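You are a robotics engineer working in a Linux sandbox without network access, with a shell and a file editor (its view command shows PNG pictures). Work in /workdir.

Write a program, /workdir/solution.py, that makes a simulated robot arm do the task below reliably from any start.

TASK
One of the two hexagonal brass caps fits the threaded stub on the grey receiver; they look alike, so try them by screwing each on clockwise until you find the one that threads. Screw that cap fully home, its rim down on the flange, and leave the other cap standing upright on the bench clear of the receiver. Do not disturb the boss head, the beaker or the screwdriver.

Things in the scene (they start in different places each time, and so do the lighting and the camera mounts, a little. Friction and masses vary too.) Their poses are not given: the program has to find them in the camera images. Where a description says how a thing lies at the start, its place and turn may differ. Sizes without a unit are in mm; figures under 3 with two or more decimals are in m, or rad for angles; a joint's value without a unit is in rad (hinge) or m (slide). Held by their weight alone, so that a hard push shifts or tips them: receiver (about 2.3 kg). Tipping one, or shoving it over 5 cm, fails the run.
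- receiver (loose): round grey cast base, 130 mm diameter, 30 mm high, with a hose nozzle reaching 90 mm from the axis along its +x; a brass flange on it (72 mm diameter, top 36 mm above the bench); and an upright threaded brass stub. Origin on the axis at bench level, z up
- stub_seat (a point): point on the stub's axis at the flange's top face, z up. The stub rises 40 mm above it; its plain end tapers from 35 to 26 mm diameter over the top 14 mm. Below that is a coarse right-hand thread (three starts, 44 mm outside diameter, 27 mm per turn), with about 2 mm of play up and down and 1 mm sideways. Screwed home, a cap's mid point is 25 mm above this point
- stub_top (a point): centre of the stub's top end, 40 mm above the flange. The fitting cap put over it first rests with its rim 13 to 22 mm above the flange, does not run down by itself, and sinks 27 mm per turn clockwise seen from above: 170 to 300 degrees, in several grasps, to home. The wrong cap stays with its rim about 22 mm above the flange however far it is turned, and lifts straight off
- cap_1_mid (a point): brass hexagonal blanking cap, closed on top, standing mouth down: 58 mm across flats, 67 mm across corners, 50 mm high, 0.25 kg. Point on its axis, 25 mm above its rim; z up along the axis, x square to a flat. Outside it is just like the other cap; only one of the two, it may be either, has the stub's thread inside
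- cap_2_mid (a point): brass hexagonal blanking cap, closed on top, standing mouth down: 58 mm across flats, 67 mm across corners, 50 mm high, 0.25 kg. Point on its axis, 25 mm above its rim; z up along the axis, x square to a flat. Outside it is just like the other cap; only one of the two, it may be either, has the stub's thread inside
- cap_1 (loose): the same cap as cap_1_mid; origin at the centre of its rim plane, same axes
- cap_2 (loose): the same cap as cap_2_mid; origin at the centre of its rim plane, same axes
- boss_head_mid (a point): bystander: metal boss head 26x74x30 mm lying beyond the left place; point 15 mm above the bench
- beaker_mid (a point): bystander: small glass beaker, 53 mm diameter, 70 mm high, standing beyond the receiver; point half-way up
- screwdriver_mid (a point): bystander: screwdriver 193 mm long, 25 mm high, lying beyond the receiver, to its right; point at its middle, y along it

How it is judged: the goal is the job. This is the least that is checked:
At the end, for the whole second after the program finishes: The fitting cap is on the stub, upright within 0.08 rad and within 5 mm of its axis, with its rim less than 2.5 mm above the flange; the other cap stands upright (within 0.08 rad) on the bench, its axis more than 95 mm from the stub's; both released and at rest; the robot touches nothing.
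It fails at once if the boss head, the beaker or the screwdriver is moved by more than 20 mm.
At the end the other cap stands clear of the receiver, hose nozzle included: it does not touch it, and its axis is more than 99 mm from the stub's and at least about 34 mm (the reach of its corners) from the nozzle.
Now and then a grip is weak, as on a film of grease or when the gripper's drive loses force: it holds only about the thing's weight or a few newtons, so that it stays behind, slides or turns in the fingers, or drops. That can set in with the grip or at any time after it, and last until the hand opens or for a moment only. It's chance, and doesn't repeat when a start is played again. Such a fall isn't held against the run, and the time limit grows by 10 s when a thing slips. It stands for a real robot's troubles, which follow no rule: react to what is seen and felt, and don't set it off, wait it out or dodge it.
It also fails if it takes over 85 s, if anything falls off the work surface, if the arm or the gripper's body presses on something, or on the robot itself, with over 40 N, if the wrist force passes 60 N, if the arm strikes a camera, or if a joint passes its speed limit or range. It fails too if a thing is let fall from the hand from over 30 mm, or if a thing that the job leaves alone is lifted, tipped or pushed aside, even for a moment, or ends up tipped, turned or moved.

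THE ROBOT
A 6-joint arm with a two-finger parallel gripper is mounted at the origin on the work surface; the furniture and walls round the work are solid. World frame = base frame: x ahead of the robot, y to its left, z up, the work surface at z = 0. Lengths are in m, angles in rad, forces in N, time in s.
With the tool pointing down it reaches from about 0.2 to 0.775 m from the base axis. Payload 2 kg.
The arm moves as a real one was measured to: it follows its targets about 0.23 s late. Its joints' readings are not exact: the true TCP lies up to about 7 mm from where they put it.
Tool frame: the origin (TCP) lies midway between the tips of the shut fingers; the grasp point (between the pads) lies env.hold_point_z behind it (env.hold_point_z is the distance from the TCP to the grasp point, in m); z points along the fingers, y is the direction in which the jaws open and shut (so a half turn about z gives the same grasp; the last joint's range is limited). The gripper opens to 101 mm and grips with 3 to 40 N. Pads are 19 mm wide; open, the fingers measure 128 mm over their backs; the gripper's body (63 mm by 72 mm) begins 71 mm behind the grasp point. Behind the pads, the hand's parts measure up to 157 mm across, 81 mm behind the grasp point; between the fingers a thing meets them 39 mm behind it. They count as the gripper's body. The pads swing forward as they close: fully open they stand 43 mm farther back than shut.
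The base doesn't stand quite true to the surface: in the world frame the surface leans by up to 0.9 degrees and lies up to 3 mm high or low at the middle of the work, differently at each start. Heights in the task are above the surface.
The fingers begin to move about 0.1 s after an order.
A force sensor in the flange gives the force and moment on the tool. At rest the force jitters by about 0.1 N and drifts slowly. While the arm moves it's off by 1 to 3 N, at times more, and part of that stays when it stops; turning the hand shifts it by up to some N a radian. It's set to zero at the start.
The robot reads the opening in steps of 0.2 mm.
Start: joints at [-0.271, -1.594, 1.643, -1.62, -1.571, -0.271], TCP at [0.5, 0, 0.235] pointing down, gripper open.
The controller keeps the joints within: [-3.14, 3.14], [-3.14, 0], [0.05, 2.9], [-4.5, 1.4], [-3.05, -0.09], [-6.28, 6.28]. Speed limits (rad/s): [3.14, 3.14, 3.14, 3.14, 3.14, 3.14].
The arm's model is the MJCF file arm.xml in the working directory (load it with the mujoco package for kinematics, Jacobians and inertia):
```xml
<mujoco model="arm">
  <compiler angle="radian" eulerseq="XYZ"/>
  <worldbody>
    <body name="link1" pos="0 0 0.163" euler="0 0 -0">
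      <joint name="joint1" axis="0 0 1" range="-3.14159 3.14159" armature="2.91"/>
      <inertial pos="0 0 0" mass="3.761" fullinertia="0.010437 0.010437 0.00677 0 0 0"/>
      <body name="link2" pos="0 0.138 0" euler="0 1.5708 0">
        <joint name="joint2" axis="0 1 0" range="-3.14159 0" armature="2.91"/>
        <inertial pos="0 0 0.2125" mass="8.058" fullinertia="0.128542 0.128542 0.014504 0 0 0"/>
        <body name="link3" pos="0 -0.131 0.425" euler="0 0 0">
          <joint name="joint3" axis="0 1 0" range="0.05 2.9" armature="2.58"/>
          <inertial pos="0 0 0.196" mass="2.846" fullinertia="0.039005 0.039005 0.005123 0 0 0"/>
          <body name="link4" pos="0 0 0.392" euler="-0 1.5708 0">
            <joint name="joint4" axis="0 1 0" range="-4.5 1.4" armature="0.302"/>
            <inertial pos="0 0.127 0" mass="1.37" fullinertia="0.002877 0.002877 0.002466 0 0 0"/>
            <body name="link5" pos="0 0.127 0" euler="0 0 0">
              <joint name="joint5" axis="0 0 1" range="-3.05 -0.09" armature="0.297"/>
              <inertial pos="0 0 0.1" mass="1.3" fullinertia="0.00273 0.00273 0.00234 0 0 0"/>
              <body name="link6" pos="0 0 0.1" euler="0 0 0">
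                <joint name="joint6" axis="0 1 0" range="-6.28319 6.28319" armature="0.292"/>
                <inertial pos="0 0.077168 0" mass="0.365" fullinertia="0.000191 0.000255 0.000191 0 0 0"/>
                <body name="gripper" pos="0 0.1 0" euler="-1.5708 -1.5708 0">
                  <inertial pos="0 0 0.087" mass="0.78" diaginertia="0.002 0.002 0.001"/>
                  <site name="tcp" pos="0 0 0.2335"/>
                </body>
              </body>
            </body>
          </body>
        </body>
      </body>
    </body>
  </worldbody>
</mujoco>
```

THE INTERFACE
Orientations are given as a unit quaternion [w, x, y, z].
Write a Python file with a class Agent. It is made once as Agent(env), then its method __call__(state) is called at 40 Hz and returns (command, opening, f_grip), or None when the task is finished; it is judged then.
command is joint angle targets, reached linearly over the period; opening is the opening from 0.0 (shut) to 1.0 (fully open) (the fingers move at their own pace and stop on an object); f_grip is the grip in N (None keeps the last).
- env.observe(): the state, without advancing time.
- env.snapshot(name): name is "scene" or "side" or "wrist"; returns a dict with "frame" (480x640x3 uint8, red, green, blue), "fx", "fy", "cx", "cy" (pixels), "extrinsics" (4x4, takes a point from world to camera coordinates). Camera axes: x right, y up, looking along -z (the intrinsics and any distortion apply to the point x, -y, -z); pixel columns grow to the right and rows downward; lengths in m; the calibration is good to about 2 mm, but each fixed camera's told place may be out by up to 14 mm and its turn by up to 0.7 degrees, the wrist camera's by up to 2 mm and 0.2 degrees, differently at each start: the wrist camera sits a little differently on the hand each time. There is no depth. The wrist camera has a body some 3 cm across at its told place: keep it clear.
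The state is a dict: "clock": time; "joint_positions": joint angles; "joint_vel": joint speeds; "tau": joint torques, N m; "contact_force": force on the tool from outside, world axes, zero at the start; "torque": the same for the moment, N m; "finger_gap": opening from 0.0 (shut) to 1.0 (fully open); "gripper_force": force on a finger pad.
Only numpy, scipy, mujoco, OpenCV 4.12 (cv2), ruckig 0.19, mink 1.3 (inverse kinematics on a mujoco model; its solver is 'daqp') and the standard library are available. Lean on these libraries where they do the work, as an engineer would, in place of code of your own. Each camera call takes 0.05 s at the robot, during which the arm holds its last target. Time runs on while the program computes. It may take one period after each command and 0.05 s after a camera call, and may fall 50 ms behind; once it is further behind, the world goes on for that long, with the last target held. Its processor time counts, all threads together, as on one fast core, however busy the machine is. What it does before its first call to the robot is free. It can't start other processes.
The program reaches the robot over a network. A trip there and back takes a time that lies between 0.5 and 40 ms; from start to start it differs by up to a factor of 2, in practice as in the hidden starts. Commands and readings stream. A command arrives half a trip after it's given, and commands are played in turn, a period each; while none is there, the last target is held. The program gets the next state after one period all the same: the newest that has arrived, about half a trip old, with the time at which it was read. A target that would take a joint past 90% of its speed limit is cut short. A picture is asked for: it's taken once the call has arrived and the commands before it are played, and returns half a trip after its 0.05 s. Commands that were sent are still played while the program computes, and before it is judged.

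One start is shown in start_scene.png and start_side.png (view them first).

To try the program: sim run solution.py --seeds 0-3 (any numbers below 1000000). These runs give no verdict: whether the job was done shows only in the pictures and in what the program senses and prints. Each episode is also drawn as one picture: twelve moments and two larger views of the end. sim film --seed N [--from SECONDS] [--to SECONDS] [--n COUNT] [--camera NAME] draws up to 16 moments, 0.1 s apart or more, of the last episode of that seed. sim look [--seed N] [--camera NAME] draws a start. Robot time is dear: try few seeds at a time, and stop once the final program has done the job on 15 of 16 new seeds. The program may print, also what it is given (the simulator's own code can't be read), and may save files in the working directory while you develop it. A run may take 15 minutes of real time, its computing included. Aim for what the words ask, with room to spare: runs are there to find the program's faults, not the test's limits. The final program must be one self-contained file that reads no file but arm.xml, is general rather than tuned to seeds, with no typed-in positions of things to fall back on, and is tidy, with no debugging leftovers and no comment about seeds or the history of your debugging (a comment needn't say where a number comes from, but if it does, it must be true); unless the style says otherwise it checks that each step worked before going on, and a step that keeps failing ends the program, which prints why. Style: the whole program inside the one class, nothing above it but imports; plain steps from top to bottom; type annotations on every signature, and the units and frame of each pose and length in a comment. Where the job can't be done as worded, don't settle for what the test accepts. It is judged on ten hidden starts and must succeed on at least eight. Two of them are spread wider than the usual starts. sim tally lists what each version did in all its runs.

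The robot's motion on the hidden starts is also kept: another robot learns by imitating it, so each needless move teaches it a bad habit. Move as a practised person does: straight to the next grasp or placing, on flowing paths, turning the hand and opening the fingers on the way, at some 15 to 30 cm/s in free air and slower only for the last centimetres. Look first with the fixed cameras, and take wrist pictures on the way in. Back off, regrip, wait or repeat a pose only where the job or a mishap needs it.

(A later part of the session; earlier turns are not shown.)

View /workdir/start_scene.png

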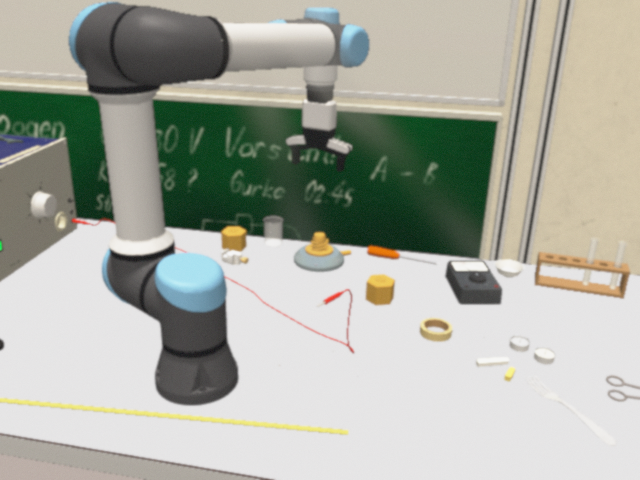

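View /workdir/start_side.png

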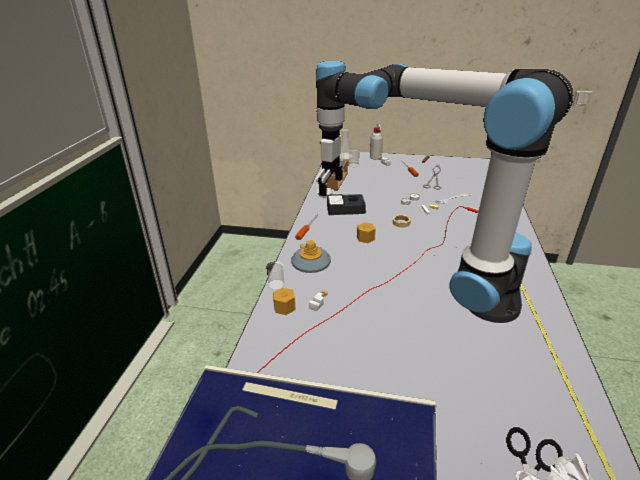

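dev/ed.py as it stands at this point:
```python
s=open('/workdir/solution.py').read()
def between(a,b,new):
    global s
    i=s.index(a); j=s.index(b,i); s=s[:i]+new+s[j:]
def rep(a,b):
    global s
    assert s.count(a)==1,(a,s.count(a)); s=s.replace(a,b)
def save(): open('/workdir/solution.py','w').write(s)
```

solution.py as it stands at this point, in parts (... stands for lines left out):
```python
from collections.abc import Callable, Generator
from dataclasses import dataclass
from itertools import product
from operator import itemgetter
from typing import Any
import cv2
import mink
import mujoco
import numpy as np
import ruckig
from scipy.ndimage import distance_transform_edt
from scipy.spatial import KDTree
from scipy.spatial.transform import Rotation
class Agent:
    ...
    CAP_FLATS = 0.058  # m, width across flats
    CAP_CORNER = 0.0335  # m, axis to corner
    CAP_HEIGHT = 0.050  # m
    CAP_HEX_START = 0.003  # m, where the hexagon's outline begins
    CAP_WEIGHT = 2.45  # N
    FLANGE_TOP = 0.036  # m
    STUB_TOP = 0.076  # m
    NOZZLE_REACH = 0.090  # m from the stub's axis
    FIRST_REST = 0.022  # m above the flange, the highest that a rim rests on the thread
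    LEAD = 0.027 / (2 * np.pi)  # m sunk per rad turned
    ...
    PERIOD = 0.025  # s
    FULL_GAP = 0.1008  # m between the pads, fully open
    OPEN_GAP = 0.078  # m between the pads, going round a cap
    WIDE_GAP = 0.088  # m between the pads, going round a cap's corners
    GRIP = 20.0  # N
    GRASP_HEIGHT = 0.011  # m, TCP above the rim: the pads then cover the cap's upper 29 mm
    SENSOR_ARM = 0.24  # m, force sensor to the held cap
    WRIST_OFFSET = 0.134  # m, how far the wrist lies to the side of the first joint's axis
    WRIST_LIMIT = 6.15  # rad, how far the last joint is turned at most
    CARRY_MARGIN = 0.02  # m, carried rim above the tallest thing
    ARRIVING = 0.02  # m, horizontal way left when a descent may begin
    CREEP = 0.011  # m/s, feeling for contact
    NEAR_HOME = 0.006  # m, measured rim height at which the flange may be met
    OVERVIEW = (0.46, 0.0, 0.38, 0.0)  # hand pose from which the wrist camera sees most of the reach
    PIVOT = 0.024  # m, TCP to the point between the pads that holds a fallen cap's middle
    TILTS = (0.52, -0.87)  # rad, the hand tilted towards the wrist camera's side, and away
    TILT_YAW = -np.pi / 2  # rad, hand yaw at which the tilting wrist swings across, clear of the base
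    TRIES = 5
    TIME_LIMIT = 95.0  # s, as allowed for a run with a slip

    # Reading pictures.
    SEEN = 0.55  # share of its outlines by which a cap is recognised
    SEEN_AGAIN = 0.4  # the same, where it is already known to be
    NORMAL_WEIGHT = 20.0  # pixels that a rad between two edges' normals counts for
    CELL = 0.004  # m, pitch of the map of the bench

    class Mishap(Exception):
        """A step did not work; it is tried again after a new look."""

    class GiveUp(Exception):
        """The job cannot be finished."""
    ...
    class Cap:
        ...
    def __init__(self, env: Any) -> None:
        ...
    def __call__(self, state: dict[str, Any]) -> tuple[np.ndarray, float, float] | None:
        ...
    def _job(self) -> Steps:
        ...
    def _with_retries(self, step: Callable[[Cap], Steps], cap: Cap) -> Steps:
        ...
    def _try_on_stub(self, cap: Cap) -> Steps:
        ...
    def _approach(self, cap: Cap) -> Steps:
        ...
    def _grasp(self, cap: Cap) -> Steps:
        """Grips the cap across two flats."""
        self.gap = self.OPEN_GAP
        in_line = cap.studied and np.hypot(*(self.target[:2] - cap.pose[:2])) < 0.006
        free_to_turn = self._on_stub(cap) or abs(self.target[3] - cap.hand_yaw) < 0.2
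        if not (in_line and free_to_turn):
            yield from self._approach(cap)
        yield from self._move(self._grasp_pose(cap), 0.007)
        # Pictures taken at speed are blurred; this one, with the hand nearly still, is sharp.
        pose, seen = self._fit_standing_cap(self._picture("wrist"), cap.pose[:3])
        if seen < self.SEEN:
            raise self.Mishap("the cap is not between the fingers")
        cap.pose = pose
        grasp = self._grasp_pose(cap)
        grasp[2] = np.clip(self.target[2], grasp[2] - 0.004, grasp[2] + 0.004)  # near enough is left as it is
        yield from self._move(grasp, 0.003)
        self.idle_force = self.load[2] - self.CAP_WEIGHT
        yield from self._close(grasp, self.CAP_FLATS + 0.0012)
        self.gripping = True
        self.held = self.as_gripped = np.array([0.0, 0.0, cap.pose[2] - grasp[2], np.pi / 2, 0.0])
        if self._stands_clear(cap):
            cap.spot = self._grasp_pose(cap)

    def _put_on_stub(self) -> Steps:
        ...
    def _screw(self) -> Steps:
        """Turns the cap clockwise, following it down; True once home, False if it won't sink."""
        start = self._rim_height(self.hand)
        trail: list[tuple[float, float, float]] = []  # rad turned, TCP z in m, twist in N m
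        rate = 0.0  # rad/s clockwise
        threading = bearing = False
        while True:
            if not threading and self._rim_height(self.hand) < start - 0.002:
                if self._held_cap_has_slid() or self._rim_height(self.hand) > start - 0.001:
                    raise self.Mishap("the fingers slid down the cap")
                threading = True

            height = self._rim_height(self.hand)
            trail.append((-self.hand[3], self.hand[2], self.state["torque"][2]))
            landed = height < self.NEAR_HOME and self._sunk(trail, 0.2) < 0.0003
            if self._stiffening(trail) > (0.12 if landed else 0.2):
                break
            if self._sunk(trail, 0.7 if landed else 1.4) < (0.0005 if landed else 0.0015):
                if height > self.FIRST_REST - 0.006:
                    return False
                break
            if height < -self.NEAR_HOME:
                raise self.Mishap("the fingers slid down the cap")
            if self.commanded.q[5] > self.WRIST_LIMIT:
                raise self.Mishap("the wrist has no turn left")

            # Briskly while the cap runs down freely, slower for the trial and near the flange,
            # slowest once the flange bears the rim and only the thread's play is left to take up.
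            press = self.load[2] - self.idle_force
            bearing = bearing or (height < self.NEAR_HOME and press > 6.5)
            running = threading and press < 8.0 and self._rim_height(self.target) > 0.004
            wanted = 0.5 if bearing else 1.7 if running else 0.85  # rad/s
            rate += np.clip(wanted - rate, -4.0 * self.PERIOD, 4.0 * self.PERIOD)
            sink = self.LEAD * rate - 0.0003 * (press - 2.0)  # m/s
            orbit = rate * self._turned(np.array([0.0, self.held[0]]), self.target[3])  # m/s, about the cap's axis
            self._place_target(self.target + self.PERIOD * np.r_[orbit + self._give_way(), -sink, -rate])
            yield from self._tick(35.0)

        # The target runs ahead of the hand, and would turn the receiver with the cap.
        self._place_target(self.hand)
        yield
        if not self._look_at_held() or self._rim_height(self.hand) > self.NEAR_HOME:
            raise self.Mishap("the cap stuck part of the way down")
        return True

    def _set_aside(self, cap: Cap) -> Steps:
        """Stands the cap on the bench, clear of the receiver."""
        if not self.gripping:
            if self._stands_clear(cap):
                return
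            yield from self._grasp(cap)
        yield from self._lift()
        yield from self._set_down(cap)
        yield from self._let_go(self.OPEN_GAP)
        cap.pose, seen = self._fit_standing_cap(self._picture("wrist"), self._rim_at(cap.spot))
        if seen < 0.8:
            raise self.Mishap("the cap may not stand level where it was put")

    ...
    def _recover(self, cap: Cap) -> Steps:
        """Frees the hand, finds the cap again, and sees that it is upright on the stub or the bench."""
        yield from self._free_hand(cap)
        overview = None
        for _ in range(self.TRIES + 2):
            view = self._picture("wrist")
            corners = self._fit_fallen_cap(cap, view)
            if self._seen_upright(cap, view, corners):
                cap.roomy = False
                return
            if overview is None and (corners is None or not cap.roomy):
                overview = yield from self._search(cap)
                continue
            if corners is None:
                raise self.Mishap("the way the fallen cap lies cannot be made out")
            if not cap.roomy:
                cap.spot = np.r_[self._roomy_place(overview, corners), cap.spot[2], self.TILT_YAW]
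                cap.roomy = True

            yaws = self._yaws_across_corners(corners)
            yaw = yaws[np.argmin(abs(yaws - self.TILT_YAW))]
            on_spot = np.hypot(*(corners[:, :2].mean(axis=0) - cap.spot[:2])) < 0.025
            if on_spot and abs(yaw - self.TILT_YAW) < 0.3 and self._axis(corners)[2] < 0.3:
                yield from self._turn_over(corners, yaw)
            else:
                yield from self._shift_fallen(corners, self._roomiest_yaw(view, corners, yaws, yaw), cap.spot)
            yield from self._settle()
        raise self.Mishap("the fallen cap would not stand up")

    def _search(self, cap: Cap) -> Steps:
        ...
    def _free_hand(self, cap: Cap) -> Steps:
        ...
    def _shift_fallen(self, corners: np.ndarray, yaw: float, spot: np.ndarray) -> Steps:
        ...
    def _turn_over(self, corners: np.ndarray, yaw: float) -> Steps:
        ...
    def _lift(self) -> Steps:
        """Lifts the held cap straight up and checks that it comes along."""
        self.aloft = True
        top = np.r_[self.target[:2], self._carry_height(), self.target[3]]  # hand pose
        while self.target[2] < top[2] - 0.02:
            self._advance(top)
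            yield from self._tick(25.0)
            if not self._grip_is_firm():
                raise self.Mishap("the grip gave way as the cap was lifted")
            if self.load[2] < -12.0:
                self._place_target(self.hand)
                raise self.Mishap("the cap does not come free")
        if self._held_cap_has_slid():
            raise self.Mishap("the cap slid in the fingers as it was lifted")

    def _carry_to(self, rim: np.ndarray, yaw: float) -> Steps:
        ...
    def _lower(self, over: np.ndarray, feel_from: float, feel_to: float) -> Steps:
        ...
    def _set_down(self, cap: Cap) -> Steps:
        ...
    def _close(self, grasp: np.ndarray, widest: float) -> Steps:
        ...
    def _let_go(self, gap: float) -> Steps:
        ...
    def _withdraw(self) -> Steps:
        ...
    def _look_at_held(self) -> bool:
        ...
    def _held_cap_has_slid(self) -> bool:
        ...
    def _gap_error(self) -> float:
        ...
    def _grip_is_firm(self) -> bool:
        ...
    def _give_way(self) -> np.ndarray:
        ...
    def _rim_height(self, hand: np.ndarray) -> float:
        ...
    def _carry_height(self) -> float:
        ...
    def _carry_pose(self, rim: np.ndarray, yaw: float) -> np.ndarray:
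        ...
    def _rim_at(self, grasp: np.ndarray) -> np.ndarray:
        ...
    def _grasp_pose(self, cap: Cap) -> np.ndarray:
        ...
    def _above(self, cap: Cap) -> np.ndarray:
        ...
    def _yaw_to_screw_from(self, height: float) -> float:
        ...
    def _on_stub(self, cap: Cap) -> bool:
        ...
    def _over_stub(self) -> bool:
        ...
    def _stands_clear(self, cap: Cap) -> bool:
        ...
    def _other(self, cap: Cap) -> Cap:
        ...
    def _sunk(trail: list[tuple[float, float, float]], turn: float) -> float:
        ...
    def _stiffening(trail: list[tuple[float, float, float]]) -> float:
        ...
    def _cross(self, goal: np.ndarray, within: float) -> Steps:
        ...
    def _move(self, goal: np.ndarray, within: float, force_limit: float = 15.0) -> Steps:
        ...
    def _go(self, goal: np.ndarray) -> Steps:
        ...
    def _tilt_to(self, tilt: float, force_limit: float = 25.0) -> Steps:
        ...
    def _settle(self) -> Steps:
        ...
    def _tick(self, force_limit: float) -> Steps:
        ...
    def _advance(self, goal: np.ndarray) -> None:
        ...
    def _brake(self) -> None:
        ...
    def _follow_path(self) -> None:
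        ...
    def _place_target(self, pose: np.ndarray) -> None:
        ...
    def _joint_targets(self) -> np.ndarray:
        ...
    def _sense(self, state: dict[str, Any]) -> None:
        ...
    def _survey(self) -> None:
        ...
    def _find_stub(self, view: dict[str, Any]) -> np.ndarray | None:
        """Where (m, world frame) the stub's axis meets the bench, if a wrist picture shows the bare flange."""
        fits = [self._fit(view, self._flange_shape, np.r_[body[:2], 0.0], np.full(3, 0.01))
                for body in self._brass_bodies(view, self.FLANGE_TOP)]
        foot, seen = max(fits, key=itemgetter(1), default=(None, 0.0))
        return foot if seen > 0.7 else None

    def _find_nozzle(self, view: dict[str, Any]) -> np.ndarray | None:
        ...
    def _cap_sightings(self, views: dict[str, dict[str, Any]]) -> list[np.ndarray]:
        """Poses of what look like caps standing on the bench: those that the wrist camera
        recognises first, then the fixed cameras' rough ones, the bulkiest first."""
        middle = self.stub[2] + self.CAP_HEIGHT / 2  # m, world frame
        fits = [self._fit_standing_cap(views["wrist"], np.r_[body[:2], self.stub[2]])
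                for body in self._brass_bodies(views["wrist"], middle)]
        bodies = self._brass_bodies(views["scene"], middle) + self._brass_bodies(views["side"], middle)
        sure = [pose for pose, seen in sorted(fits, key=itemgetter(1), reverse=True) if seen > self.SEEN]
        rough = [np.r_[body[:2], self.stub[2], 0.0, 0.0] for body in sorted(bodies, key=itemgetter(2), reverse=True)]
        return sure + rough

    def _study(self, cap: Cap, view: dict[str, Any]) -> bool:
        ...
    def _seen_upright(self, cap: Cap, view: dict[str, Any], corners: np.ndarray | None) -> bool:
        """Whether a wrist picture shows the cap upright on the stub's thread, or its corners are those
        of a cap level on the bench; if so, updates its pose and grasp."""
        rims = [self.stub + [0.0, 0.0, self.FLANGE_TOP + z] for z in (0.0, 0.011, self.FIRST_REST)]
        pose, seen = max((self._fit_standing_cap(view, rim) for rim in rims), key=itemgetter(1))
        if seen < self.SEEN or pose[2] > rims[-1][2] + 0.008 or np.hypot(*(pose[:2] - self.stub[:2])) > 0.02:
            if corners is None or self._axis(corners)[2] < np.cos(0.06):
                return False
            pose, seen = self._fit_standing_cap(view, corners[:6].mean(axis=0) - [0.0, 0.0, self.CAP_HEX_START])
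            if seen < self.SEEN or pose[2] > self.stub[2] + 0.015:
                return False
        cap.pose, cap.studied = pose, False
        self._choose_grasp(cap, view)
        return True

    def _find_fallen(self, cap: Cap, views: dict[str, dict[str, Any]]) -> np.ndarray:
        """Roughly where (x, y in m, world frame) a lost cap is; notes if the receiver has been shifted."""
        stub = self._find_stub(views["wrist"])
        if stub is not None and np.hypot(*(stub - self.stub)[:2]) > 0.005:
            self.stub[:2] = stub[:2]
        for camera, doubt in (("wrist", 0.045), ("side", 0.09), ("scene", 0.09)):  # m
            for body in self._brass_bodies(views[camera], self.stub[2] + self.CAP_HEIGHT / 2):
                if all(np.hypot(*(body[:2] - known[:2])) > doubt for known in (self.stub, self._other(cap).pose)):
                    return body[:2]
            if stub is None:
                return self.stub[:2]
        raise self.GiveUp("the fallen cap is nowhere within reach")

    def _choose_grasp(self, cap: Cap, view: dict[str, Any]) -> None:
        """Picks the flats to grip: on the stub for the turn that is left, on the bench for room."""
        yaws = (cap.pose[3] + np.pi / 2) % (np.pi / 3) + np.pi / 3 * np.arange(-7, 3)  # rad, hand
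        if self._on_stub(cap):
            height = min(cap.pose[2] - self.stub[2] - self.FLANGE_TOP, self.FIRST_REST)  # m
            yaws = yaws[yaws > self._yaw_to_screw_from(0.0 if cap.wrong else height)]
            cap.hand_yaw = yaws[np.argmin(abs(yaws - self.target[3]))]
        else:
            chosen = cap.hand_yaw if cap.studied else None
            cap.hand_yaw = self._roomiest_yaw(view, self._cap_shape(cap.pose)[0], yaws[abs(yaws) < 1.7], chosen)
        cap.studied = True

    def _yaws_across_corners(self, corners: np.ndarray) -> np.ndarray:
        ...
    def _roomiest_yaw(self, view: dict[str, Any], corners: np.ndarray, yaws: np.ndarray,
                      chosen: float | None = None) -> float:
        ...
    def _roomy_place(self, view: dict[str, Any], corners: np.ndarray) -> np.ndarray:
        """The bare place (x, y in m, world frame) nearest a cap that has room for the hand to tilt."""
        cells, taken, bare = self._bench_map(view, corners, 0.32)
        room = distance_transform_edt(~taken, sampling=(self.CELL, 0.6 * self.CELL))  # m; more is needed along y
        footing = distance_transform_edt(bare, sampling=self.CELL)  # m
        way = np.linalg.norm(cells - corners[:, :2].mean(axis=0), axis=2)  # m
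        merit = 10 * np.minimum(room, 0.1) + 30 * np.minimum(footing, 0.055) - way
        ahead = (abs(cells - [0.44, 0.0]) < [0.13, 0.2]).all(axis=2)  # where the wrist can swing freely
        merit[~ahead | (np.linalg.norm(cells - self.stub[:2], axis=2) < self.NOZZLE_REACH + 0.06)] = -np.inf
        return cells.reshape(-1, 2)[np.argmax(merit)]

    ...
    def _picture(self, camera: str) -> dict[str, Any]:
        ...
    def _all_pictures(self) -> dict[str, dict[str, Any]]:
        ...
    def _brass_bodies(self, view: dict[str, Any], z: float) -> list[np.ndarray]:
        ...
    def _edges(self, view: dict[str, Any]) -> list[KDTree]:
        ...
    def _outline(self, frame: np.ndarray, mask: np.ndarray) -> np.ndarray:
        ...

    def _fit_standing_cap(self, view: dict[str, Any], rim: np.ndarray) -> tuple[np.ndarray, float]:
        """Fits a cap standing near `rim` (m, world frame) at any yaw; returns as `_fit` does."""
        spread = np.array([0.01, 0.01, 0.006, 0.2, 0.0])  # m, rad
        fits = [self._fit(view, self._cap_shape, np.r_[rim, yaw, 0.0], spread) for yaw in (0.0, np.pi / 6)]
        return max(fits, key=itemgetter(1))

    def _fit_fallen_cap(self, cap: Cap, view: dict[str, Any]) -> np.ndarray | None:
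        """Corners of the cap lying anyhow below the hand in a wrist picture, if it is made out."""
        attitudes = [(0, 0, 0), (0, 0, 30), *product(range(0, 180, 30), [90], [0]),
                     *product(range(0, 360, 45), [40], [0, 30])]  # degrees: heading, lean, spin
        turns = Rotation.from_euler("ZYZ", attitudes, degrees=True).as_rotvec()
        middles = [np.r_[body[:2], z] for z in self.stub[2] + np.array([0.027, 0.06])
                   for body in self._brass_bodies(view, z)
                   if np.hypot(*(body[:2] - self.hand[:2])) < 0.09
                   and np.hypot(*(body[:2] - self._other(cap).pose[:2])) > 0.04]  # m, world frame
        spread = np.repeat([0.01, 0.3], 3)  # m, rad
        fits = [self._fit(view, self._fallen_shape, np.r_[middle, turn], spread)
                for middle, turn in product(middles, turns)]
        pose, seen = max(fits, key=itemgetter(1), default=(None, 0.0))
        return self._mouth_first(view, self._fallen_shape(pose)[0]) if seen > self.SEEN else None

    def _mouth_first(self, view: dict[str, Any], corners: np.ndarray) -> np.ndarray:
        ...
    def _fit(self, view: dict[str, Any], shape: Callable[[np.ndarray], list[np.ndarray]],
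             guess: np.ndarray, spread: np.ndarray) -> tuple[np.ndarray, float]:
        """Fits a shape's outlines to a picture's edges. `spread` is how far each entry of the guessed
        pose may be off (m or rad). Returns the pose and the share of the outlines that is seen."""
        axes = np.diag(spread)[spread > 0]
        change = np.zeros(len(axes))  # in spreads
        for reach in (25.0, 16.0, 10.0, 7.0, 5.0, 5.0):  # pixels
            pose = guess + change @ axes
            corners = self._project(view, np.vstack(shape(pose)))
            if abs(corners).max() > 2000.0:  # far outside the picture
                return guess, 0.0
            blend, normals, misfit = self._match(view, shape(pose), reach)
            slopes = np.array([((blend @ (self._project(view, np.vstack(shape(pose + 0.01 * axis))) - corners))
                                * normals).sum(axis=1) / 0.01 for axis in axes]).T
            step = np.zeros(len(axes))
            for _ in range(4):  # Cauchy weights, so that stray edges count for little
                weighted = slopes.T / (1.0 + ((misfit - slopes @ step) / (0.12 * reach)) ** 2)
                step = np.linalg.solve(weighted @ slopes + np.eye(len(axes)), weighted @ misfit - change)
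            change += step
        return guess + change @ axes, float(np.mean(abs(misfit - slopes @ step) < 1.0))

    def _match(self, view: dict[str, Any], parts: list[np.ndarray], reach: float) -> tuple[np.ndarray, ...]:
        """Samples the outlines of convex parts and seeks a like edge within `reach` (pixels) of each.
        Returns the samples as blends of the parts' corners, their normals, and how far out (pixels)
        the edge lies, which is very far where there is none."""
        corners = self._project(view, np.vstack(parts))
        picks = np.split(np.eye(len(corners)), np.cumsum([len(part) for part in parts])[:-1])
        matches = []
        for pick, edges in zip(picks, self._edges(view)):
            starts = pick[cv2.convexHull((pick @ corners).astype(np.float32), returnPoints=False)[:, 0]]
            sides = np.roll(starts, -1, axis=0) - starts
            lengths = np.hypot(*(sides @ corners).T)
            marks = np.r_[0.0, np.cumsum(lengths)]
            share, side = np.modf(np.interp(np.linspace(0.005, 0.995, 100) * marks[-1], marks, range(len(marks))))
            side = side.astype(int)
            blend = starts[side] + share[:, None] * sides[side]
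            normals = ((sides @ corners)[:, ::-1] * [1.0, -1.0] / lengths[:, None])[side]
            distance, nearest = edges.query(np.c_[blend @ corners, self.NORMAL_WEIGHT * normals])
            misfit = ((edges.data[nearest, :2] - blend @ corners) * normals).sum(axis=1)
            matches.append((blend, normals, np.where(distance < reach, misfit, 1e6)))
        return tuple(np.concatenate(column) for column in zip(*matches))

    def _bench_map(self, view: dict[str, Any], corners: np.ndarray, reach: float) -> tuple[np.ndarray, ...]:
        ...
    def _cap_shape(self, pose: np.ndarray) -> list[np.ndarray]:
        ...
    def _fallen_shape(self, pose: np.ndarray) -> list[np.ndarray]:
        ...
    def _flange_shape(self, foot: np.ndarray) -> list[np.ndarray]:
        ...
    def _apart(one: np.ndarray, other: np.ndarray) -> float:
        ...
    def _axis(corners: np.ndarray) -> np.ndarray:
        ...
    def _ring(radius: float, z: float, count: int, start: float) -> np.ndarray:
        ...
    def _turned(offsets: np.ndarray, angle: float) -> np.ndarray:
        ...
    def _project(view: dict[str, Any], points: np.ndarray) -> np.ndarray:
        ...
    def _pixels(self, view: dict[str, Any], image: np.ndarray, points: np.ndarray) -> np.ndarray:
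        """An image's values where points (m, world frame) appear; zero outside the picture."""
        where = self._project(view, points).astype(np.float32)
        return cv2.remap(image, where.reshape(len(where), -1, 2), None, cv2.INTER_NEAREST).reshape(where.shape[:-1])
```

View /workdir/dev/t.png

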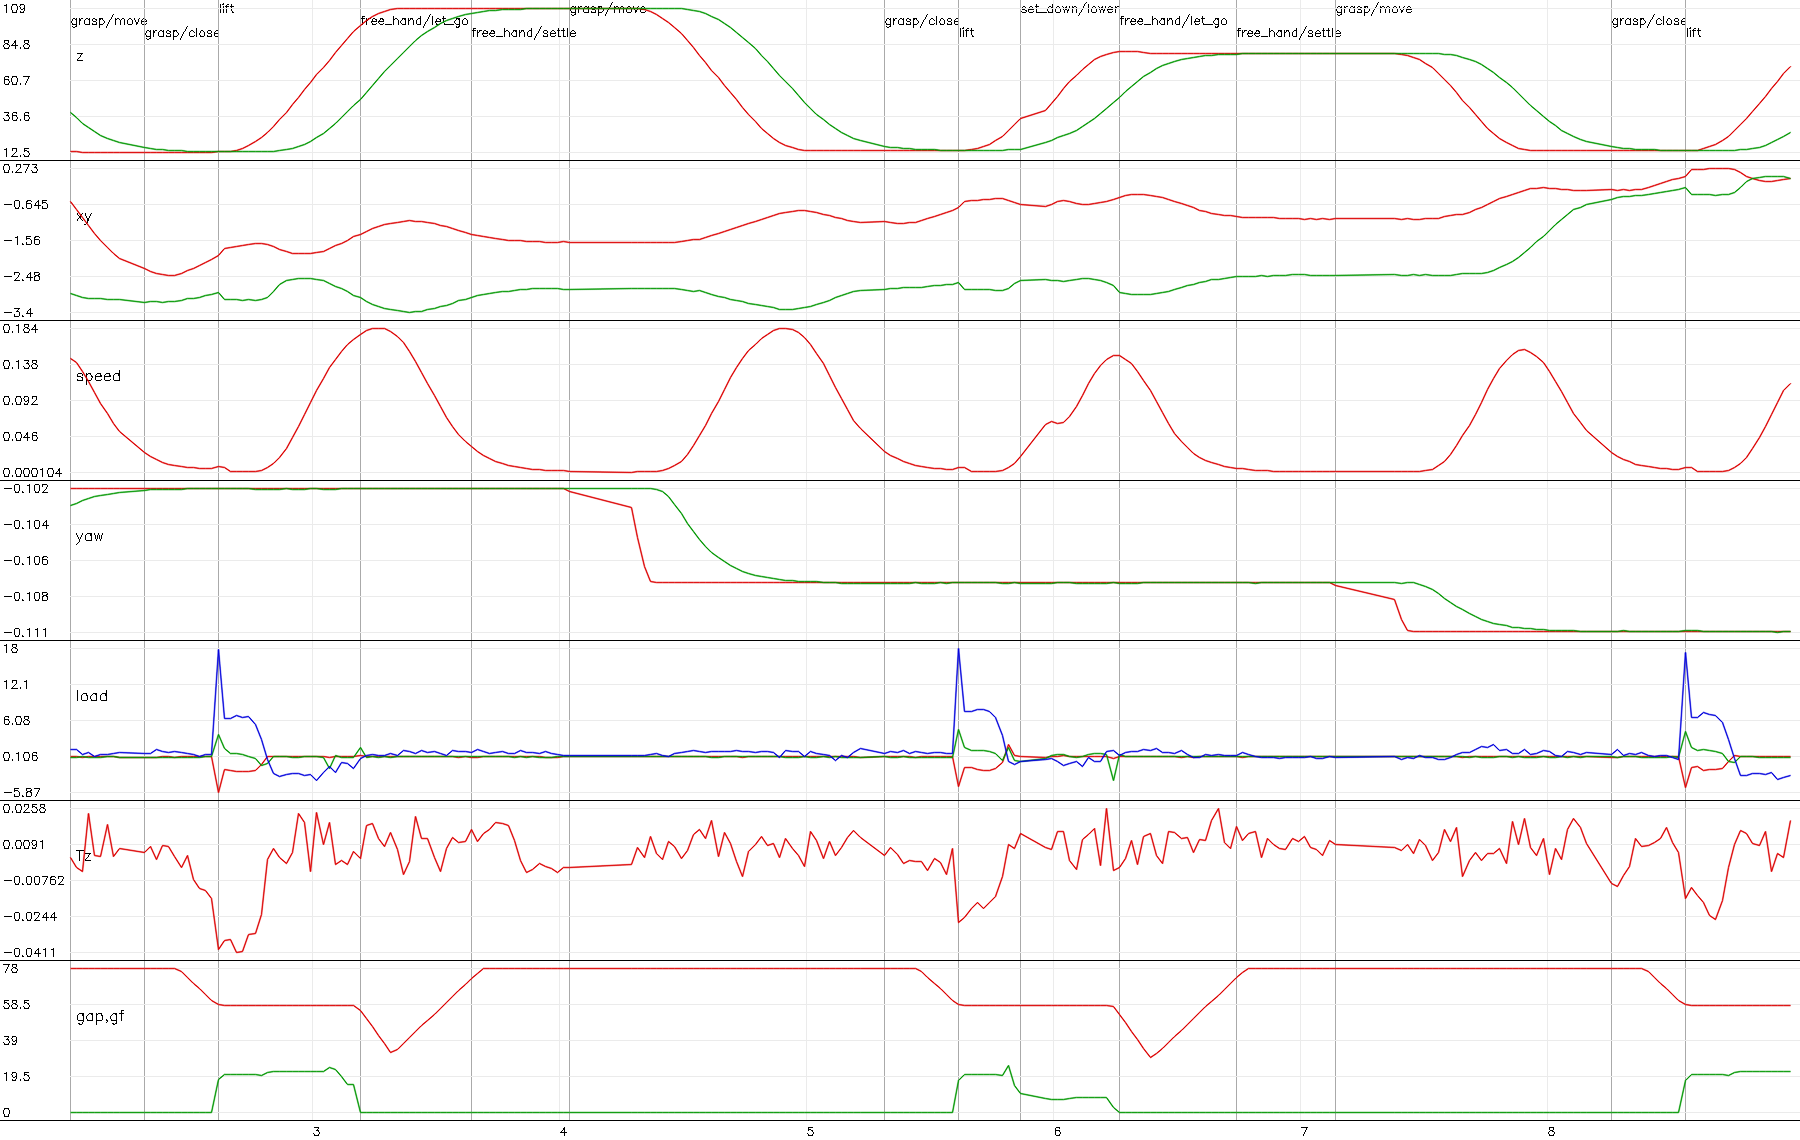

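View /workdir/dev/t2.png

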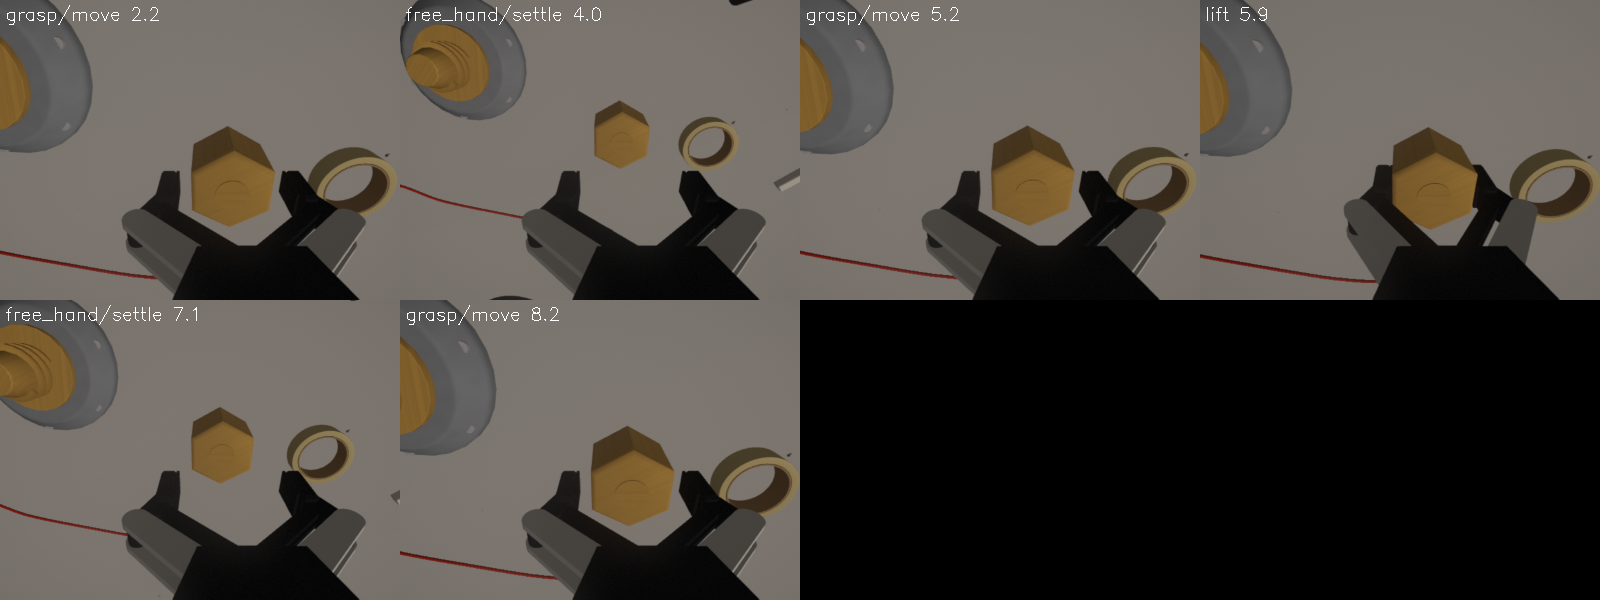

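```bash
cd /workdir && cat > dev/off8.py <<'E'
import sys; sys.path.insert(0,'/workdir')
import pickle,glob,os,numpy as np,cv2,solution
class E:
    def snapshot(s,n): return s.v
e=E(); A=solution.Agent(e)
for f in sorted(glob.glob('dev/logs/*.pkl'),key=os.path.getmtime):
    try: L,P,N=pickle.load(open(f,'rb'))
    except Exception as x: continue
    out=[]
    for p in P:
        if p['name']!='wrist': continue
        if p['tag'] in('grasp/move','let_go'):
            l=min(L,key=lambda l:abs(l['clock']-p['t']))
            e.v=p; v=A._picture('wrist')
            if l['x'][2]>0.035: continue
            pose,seen=A._fit_standing_cap(v,np.r_[l['cmd'][:2],l['cmd'][2]-.011])
            out.append(f"{p['tag']} {p['t']:.1f} {seen:.2f}")
            if '490_-76' in f and p['tag']=='let_go':
                i=p['frame'][:,:,::-1].copy()
                for part in A._cap_shape(pose): cv2.polylines(i,[cv2.convexHull(A._project(v,part).round().astype(np.int32))],True,(0,255,0))
                cv2.imwrite('dev/t.png',np.hstack([i,cv2.cvtColor(v['brass'],cv2.COLOR_GRAY2BGR)]))
    print(os.path.basename(f),out)
E
python3 dev/off8.py
```

View /workdir/dev/t.png

```text
523_-75.pkl []
563_5.pkl []
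520_-6.pkl []
548_2.pkl []
457_-29.pkl []
467_-69.pkl []
473_102.pkl []
548_13.pkl []
436_-94.pkl []
541_18.pkl []
475_61.pkl []
479_120.pkl []
563_26.pkl []
511_-77.pkl []
439_57.pkl []
518_-9.pkl ['grasp/move 1.9 0.99']
537_-48.pkl ['grasp/move 1.9 0.88']
518_24.pkl ['grasp/move 2.0 1.00']
449_2.pkl ['grasp/move 2.4 0.99']
514_15.pkl ['grasp/move 1.9 1.00']
inj_stub.pkl ['grasp/move 1.9 0.99']
inj_spare.pkl ['grasp/move 2.5 0.99', 'grasp/move 15.3 0.97']
inj_bench.pkl ['grasp/move 2.5 0.95', 'grasp/move 12.0 0.99']
inj_rim.pkl ['grasp/move 2.6 1.00', 'grasp/move 31.8 1.00']
inj_back.pkl ['grasp/move 2.2 0.99', 'grasp/move 45.2 0.99']
506_27.pkl ['grasp/move 2.2 1.00']
510_-52.pkl ['grasp/move 2.0 0.86']
553_-46.pkl ['grasp/move 2.4 0.89', 'let_go 11.1 0.90', 'grasp/move 14.8 0.99']
490_-76.pkl ['grasp/move 2.2 0.81', 'grasp/move 5.2 0.80', 'grasp/move 8.2 0.78', 'let_go 16.4 0.80', 'grasp/move 20.8 0.76']
```

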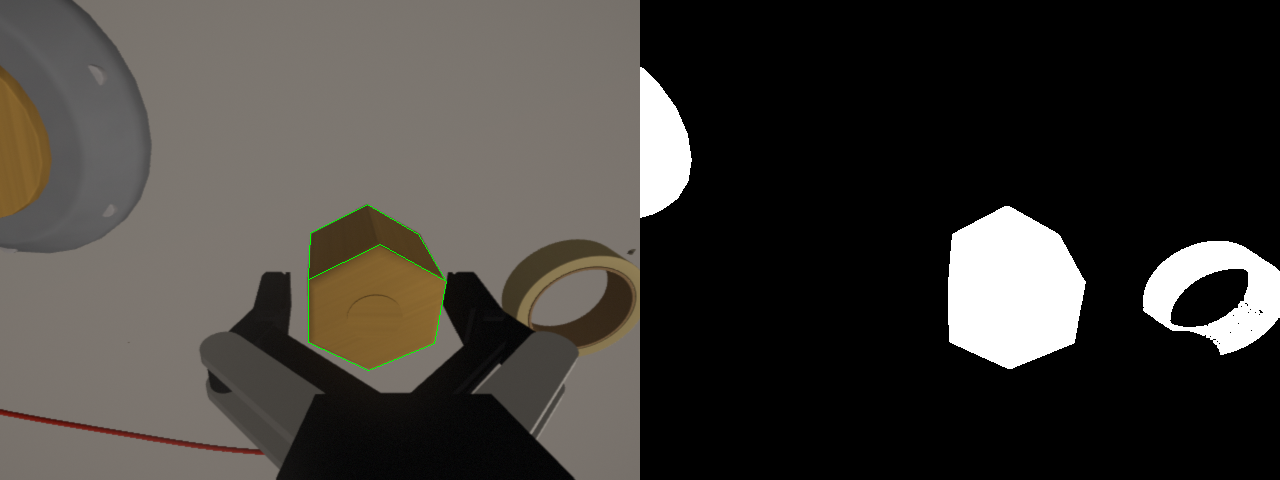

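```bash
cd /workdir && cat > dev/off9.py <<'E'
import sys; sys.path.insert(0,'/workdir')
import pickle,glob,os,numpy as np,cv2,solution
class E:
    def snapshot(s,n): return s.v
e=E(); A=solution.Agent(e); ims=[]
for f,t in (('490_-76',8.2),('490_-76',20.8),('510_-52',2.0),('553_-46',2.4),('537_-48',1.9),('506_27',2.2)):
    L,P,N=pickle.load(open(f'dev/logs/{f}.pkl','rb'))
    p=min(P,key=lambda p:abs(p['t']-t)); l=min(L,key=lambda l:abs(l['clock']-p['t']))
    e.v=p; v=A._picture('wrist')
    pose,seen=A._fit_standing_cap(v,np.r_[l['cmd'][:2],l['cmd'][2]-.011])
    parts=A._cap_shape(pose); b,n,m=A._match(v,parts,5.0); pts=b@A._project(v,np.vstack(parts))
    print(f,t,seen,[(np.mean(abs(x)<1).round(2),np.mean(abs(x)<1.5).round(2),np.mean(abs(x)<100).round(2),np.median(x[abs(x)<100]).round(2)) for x in (m[:100],m[100:])])
    c=pts.mean(0).round().astype(int)-100
    i=cv2.resize(p['frame'][c[1]:c[1]+200,c[0]:c[0]+200,::-1],None,fx=3,fy=3,interpolation=cv2.INTER_NEAREST)
    for q,mm in zip(pts,m): cv2.circle(i,tuple(((q-c+.5)*3).astype(int)),2,(0,255,0) if abs(mm)<1 else (0,255,255) if abs(mm)<100 else (0,0,255),-1)
    ims.append(i)
cv2.imwrite('dev/t.png',np.vstack([np.hstack(ims[:3]),np.hstack(ims[3:])]))
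E
python3 dev/off9.py
```

View /workdir/dev/t.png

```text
490_-76 8.2 0.78 [(np.float64(0.97), np.float64(1.0), np.float64(1.0), np.float64(0.09)), (np.float64(0.59), np.float64(0.65), np.float64(0.9), np.float64(-0.21))]
490_-76 20.8 0.76 [(np.float64(1.0), np.float64(1.0), np.float64(1.0), np.float64(0.05)), (np.float64(0.52), np.float64(0.52), np.float64(0.59), np.float64(-0.03))]
510_-52 2.0 0.865 [(np.float64(0.9), np.float64(0.99), np.float64(0.99), np.float64(0.14)), (np.float64(0.83), np.float64(0.9), np.float64(0.9), np.float64(-0.29))]
553_-46 2.4 0.89 [(np.float64(0.88), np.float64(0.99), np.float64(0.99), np.float64(-0.11)), (np.float64(0.9), np.float64(0.99), np.float64(1.0), np.float64(0.13))]
537_-48 1.9 0.875 [(np.float64(0.93), np.float64(1.0), np.float64(1.0), np.float64(0.08)), (np.float64(0.82), np.float64(0.92), np.float64(1.0), np.float64(-0.16))]
506_27 2.2 1.0 [(np.float64(1.0), np.float64(1.0), np.float64(1.0), np.float64(-0.01)), (np.float64(1.0), np.float64(1.0), np.float64(1.0), np.float64(-0.02))]
```

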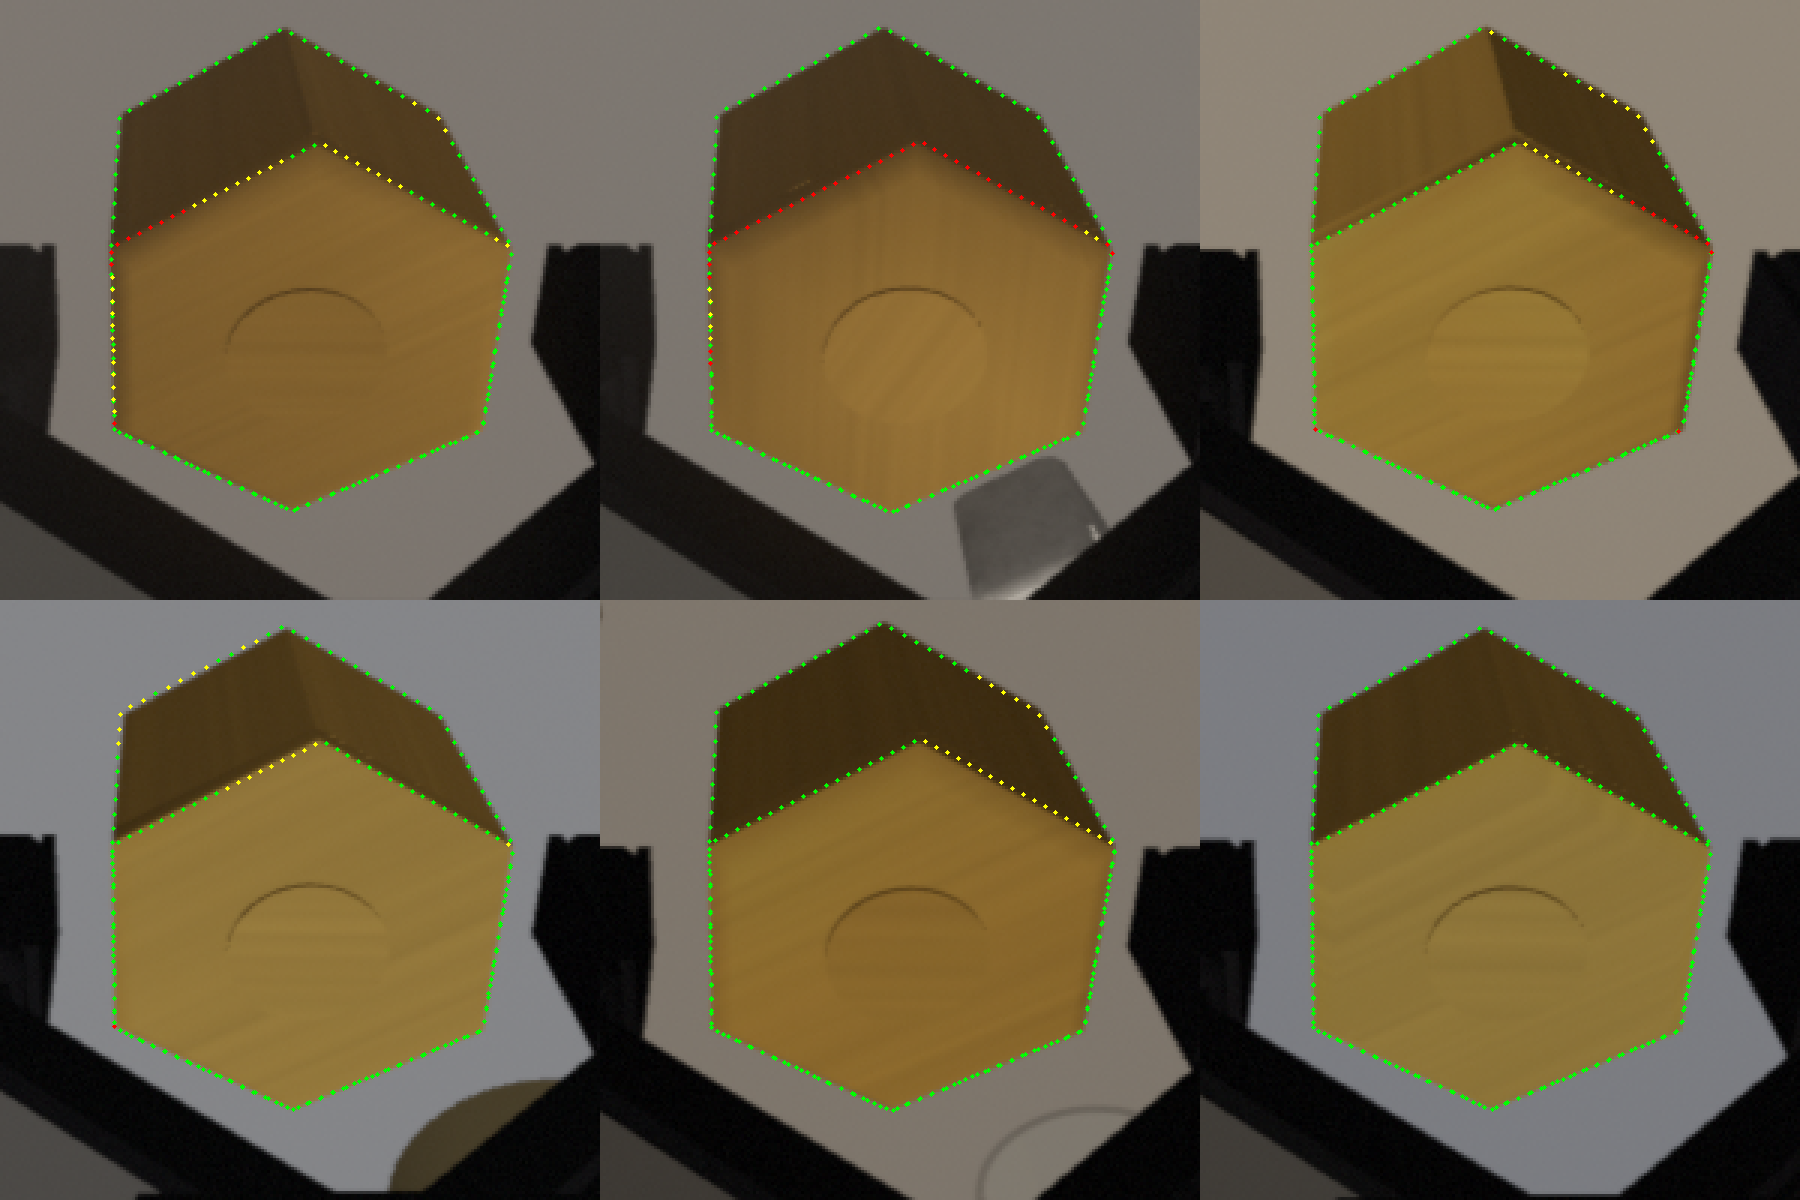

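```bash
cd /workdir && cat > dev/ed13.py <<'E'
from ed import *
rep("""        cap.pose, seen = self._fit_standing_cap(self._picture("wrist"), self._rim_at(cap.spot))
        if seen < 0.8:
            raise self.Mishap("the cap may not stand level where it was put")
""","""        view = self._picture("wrist")
        cap.pose, seen = self._fit_standing_cap(view, self._rim_at(cap.spot))
        if seen < self.SEEN_AGAIN or self._lean(view, cap.pose) > self.LEVEL:
            raise self.Mishap("the cap does not stand level where it was put")
""")
rep("""        if seen < self.SEEN:
            raise self.Mishap("the cap is not between""","""        if seen < self.SEEN_AGAIN:
            raise self.Mishap("the cap is not between""")
rep("""    NORMAL_WEIGHT =""","""    LEVEL = 0.06  # rad, the most that a cap standing flat on the bench seems to lean
    NORMAL_WEIGHT =""")
rep("""    def _fit_fallen_cap(self""",'''    def _lean(self, view: dict[str, Any], pose: np.ndarray) -> float:
        """How far (rad) from upright a picture shows the cap that was fitted at a cap pose."""
        middle = self._cap_shape(pose)[0].mean(axis=0)  # m, world frame
        fit, _ = self._fit(view, self._fallen_shape, np.r_[middle, 0.0, 0.0, pose[3]], self.FALLEN_SPREAD)
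        return np.arccos(self._axis(self._fallen_shape(fit)[0])[2])

    def _fit_fallen_cap(self''')
rep("""        spread = np.repeat([0.01, 0.3], 3)  # m, rad
        fits = [self._fit(view, self._fallen_shape, np.r_[middle, turn], spread)
""","""        fits = [self._fit(view, self._fallen_shape, np.r_[middle, turn], self.FALLEN_SPREAD)
""")
rep("""    CELL = 0.004""","""    FALLEN_SPREAD = np.repeat([0.01, 0.3], 3)  # m, rad: how far off a guess at a fallen cap may be
    CELL = 0.004""")
rep("""        if seen < self.SEEN or pose[2] > rims[-1][2] + 0.008 or np.hypot(*(pose[:2] - self.stub[:2])) > 0.02:
            if corners is None or self._axis(corners)[2] < np.cos(0.06):
                return False
            pose, seen = self._fit_standing_cap(view, corners[:6].mean(axis=0) - [0.0, 0.0, self.CAP_HEX_START])
""","""        on_thread = pose[2] < rims[-1][2] + 0.008 and np.hypot(*(pose[:2] - self.stub[:2])) < 0.02
        if seen < self.SEEN or not on_thread or self._on_stub(self._other(cap)):
            if corners is None or self._axis(corners)[2] < np.cos(self.LEVEL):
                return False
            rim = corners[:6].mean(axis=0) - [0.0, 0.0, self.CAP_HEX_START]  # m, world frame
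            pose, seen = self._fit_standing_cap(view, rim)
""")
rep("""            if not self._grip_is_firm():
                raise self.Mishap("the grip gave way as the cap was lifted")
            if self.load[2] < -12.0:
                self._place_target(self.hand)
                raise self.Mishap("the cap does not come free")
""","""            stuck = self.load[2] < -12.0
            if stuck or not self._grip_is_firm():
                self._place_target(self.hand)
                raise self.Mishap("the cap does not come free" if stuck else "the grip gave way on lifting")
""")
# long lines
rep("""            orbit = rate * self._turned(np.array([0.0, self.held[0]]), self.target[3])  # m/s, about the cap's axis
""","""            orbit = rate * self._turned(np.array([0.0, self.held[0]]), self.target[3])  # m/s, round the cap
""")
rep("""        fits = [self._fit(view, self._flange_shape, np.r_[body[:2], 0.0], np.full(3, 0.01))""","""        fits = [self._fit(view, self._flange_shape, np.r_[body[:2], 0.0], np.full(3, 0.01))""")
rep('''"""Where (m, world frame) the stub's axis meets the bench, if a wrist picture shows the bare flange."""''','''"""Where (m, world frame) the stub's axis meets the bench, if a picture shows the bare flange."""''')
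rep("""        rough = [np.r_[body[:2], self.stub[2], 0.0, 0.0] for body in sorted(bodies, key=itemgetter(2), reverse=True)]
        return sure + rough
""","""        bodies.sort(key=itemgetter(2), reverse=True)
        return sure + [np.r_[body[:2], self.stub[2], 0.0, 0.0] for body in bodies]
""")
rep("""        for camera, doubt in (("wrist", 0.045), ("side", 0.09), ("scene", 0.09)):  # m
""","""        known = np.array([self.stub[:2], self._other(cap).pose[:2]])  # m, world frame
        for camera, doubt in (("wrist", 0.045), ("side", 0.09), ("scene", 0.09)):  # m
""")
rep("""                if all(np.hypot(*(body[:2] - known[:2])) > doubt for known in (self.stub, self._other(cap).pose)):
""","""                if np.linalg.norm(known - body[:2], axis=1).min() > doubt:
""")
rep("""            chosen = cap.hand_yaw if cap.studied else None
            cap.hand_yaw = self._roomiest_yaw(view, self._cap_shape(cap.pose)[0], yaws[abs(yaws) < 1.7], chosen)
""","""            corners = self._cap_shape(cap.pose)[0]
            chosen = cap.hand_yaw if cap.studied else None
            cap.hand_yaw = self._roomiest_yaw(view, corners, yaws[abs(yaws) < 1.7], chosen)
""")
rep("""        room = distance_transform_edt(~taken, sampling=(self.CELL, 0.6 * self.CELL))  # m; more is needed along y
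""","""        room = distance_transform_edt(~taken, sampling=(self.CELL, 0.6 * self.CELL))  # m; y needs more
""")
rep("""            slopes = np.array([((blend @ (self._project(view, np.vstack(shape(pose + 0.01 * axis))) - corners))
                                * normals).sum(axis=1) / 0.01 for axis in axes]).T
""","""            moves = [self._project(view, np.vstack(shape(pose + 0.01 * axis))) - corners for axis in axes]
            slopes = np.array([((blend @ move) * normals).sum(axis=1) / 0.01 for move in moves]).T
""")
rep("""            share, side = np.modf(np.interp(np.linspace(0.005, 0.995, 100) * marks[-1], marks, range(len(marks))))
""","""            samples = np.linspace(0.005, 0.995, 100) * marks[-1]  # pixels along the outline
            share, side = np.modf(np.interp(samples, marks, range(len(marks))))
""")
rep("""        return cv2.remap(image, where.reshape(len(where), -1, 2), None, cv2.INTER_NEAREST).reshape(where.shape[:-1])""",
"""        values = cv2.remap(image, where.reshape(len(where), -1, 2), None, cv2.INTER_NEAREST)
        return values.reshape(where.shape[:-1])""")
save()
E
(cd dev && python3 ed13.py) && awk 'length>110{print FILENAME": "FNR": "length}' solution.py
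sed -i 's/{seen:.2f}")/{seen:.2f} lean {A._lean(v,pose):.3f}")/' dev/off8.py && python3 dev/off8.py | grep lean; cat dev/scen.json; cat dev/inject.py
```

```text
518_-9.pkl ['grasp/move 1.9 0.99 lean 0.013']
537_-48.pkl ['grasp/move 1.9 0.88 lean 0.021']
518_24.pkl ['grasp/move 2.0 1.00 lean 0.011']
449_2.pkl ['grasp/move 2.4 0.99 lean 0.017']
514_15.pkl ['grasp/move 1.9 1.00 lean 0.016']
inj_stub.pkl ['grasp/move 1.9 0.99 lean 0.012']
inj_spare.pkl ['grasp/move 2.5 0.99 lean 0.005', 'grasp/move 15.3 0.97 lean 0.014']
inj_bench.pkl ['grasp/move 2.5 0.95 lean 0.015', 'grasp/move 12.0 0.99 lean 0.010']
inj_rim.pkl ['grasp/move 2.6 1.00 lean 0.004', 'grasp/move 31.8 1.00 lean 0.005']
inj_back.pkl ['grasp/move 2.2 0.99 lean 0.005', 'grasp/move 45.2 0.99 lean 0.012']
506_27.pkl ['grasp/move 2.2 1.00 lean 0.013']
510_-52.pkl ['grasp/move 2.0 0.86 lean 0.019']
553_-46.pkl ['grasp/move 2.4 0.89 lean 0.019', 'let_go 11.1 0.90 lean 0.020', 'grasp/move 14.8 0.99 lean 0.012']
490_-76.pkl ['grasp/move 2.2 0.81 lean 0.019', 'grasp/move 5.2 0.80 lean 0.019', 'grasp/move 8.2 0.78 lean 0.019', 'let_go 16.4 0.80 lean 0.019', 'grasp/move 20.8 0.76 lean 0.018']
{"449_2":"bench","518_-9":"rim","520_-6":"back","523_-75":"rim"}
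import sys; sys.path.insert(0,'/workdir/dev')
import numpy as np, wrap, json
class Agent(wrap.Agent):
    t0=None; scen=None
    def __call__(s,st):
        if s.t0 is not None and st['clock']<s.t0+.7 and s.gap==0: st=dict(st,finger_gap=min(st['finger_gap'],.058/.1008))
        return super().__call__(st)
    def _survey(s):
        super()._survey(); S=json.load(open('/workdir/dev/scen.json')); k=min(S,key=lambda k:np.hypot(*(np.array(k.split('_'),float)/1e3-s.stub[:2]))); s.scen=S[k]; s.key='inj_'+s.scen; print(s.scen); s.v0=s._picture('wrist')
    def _stands_clear(s,cap):
        if s.scen=='spare' and cap is s.caps[1] and s.t0 is None and s.state['clock']>5:
            if s.gripping: s.t0=-9; cap.spot[:2]=s._roomy_place(s.v0,s._cap_shape(cap.pose)[0]); print('spot',cap.spot,cap.pose)
            return False
        return super()._stands_clear(cap)
    def hook(s,r):
        d=np.hypot(*(s.hand[:2]-s.stub[:2])); n=s.names
        if s.t0 is None and {'bench':'carry_to' in n and d<.24,'stub':'lower' in n and d<.003,'back':'set_down' in n and d>.13,'spare':False,'rim':'carry_to' in n and d<.11}[s.scen]:
            s.t0=s.state['clock']; print('inject at',s.t0,d)
        if s.t0 is not None and s.state['clock']<s.t0+.25: return r[0],.062/.1008,r[2]
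        return r
```

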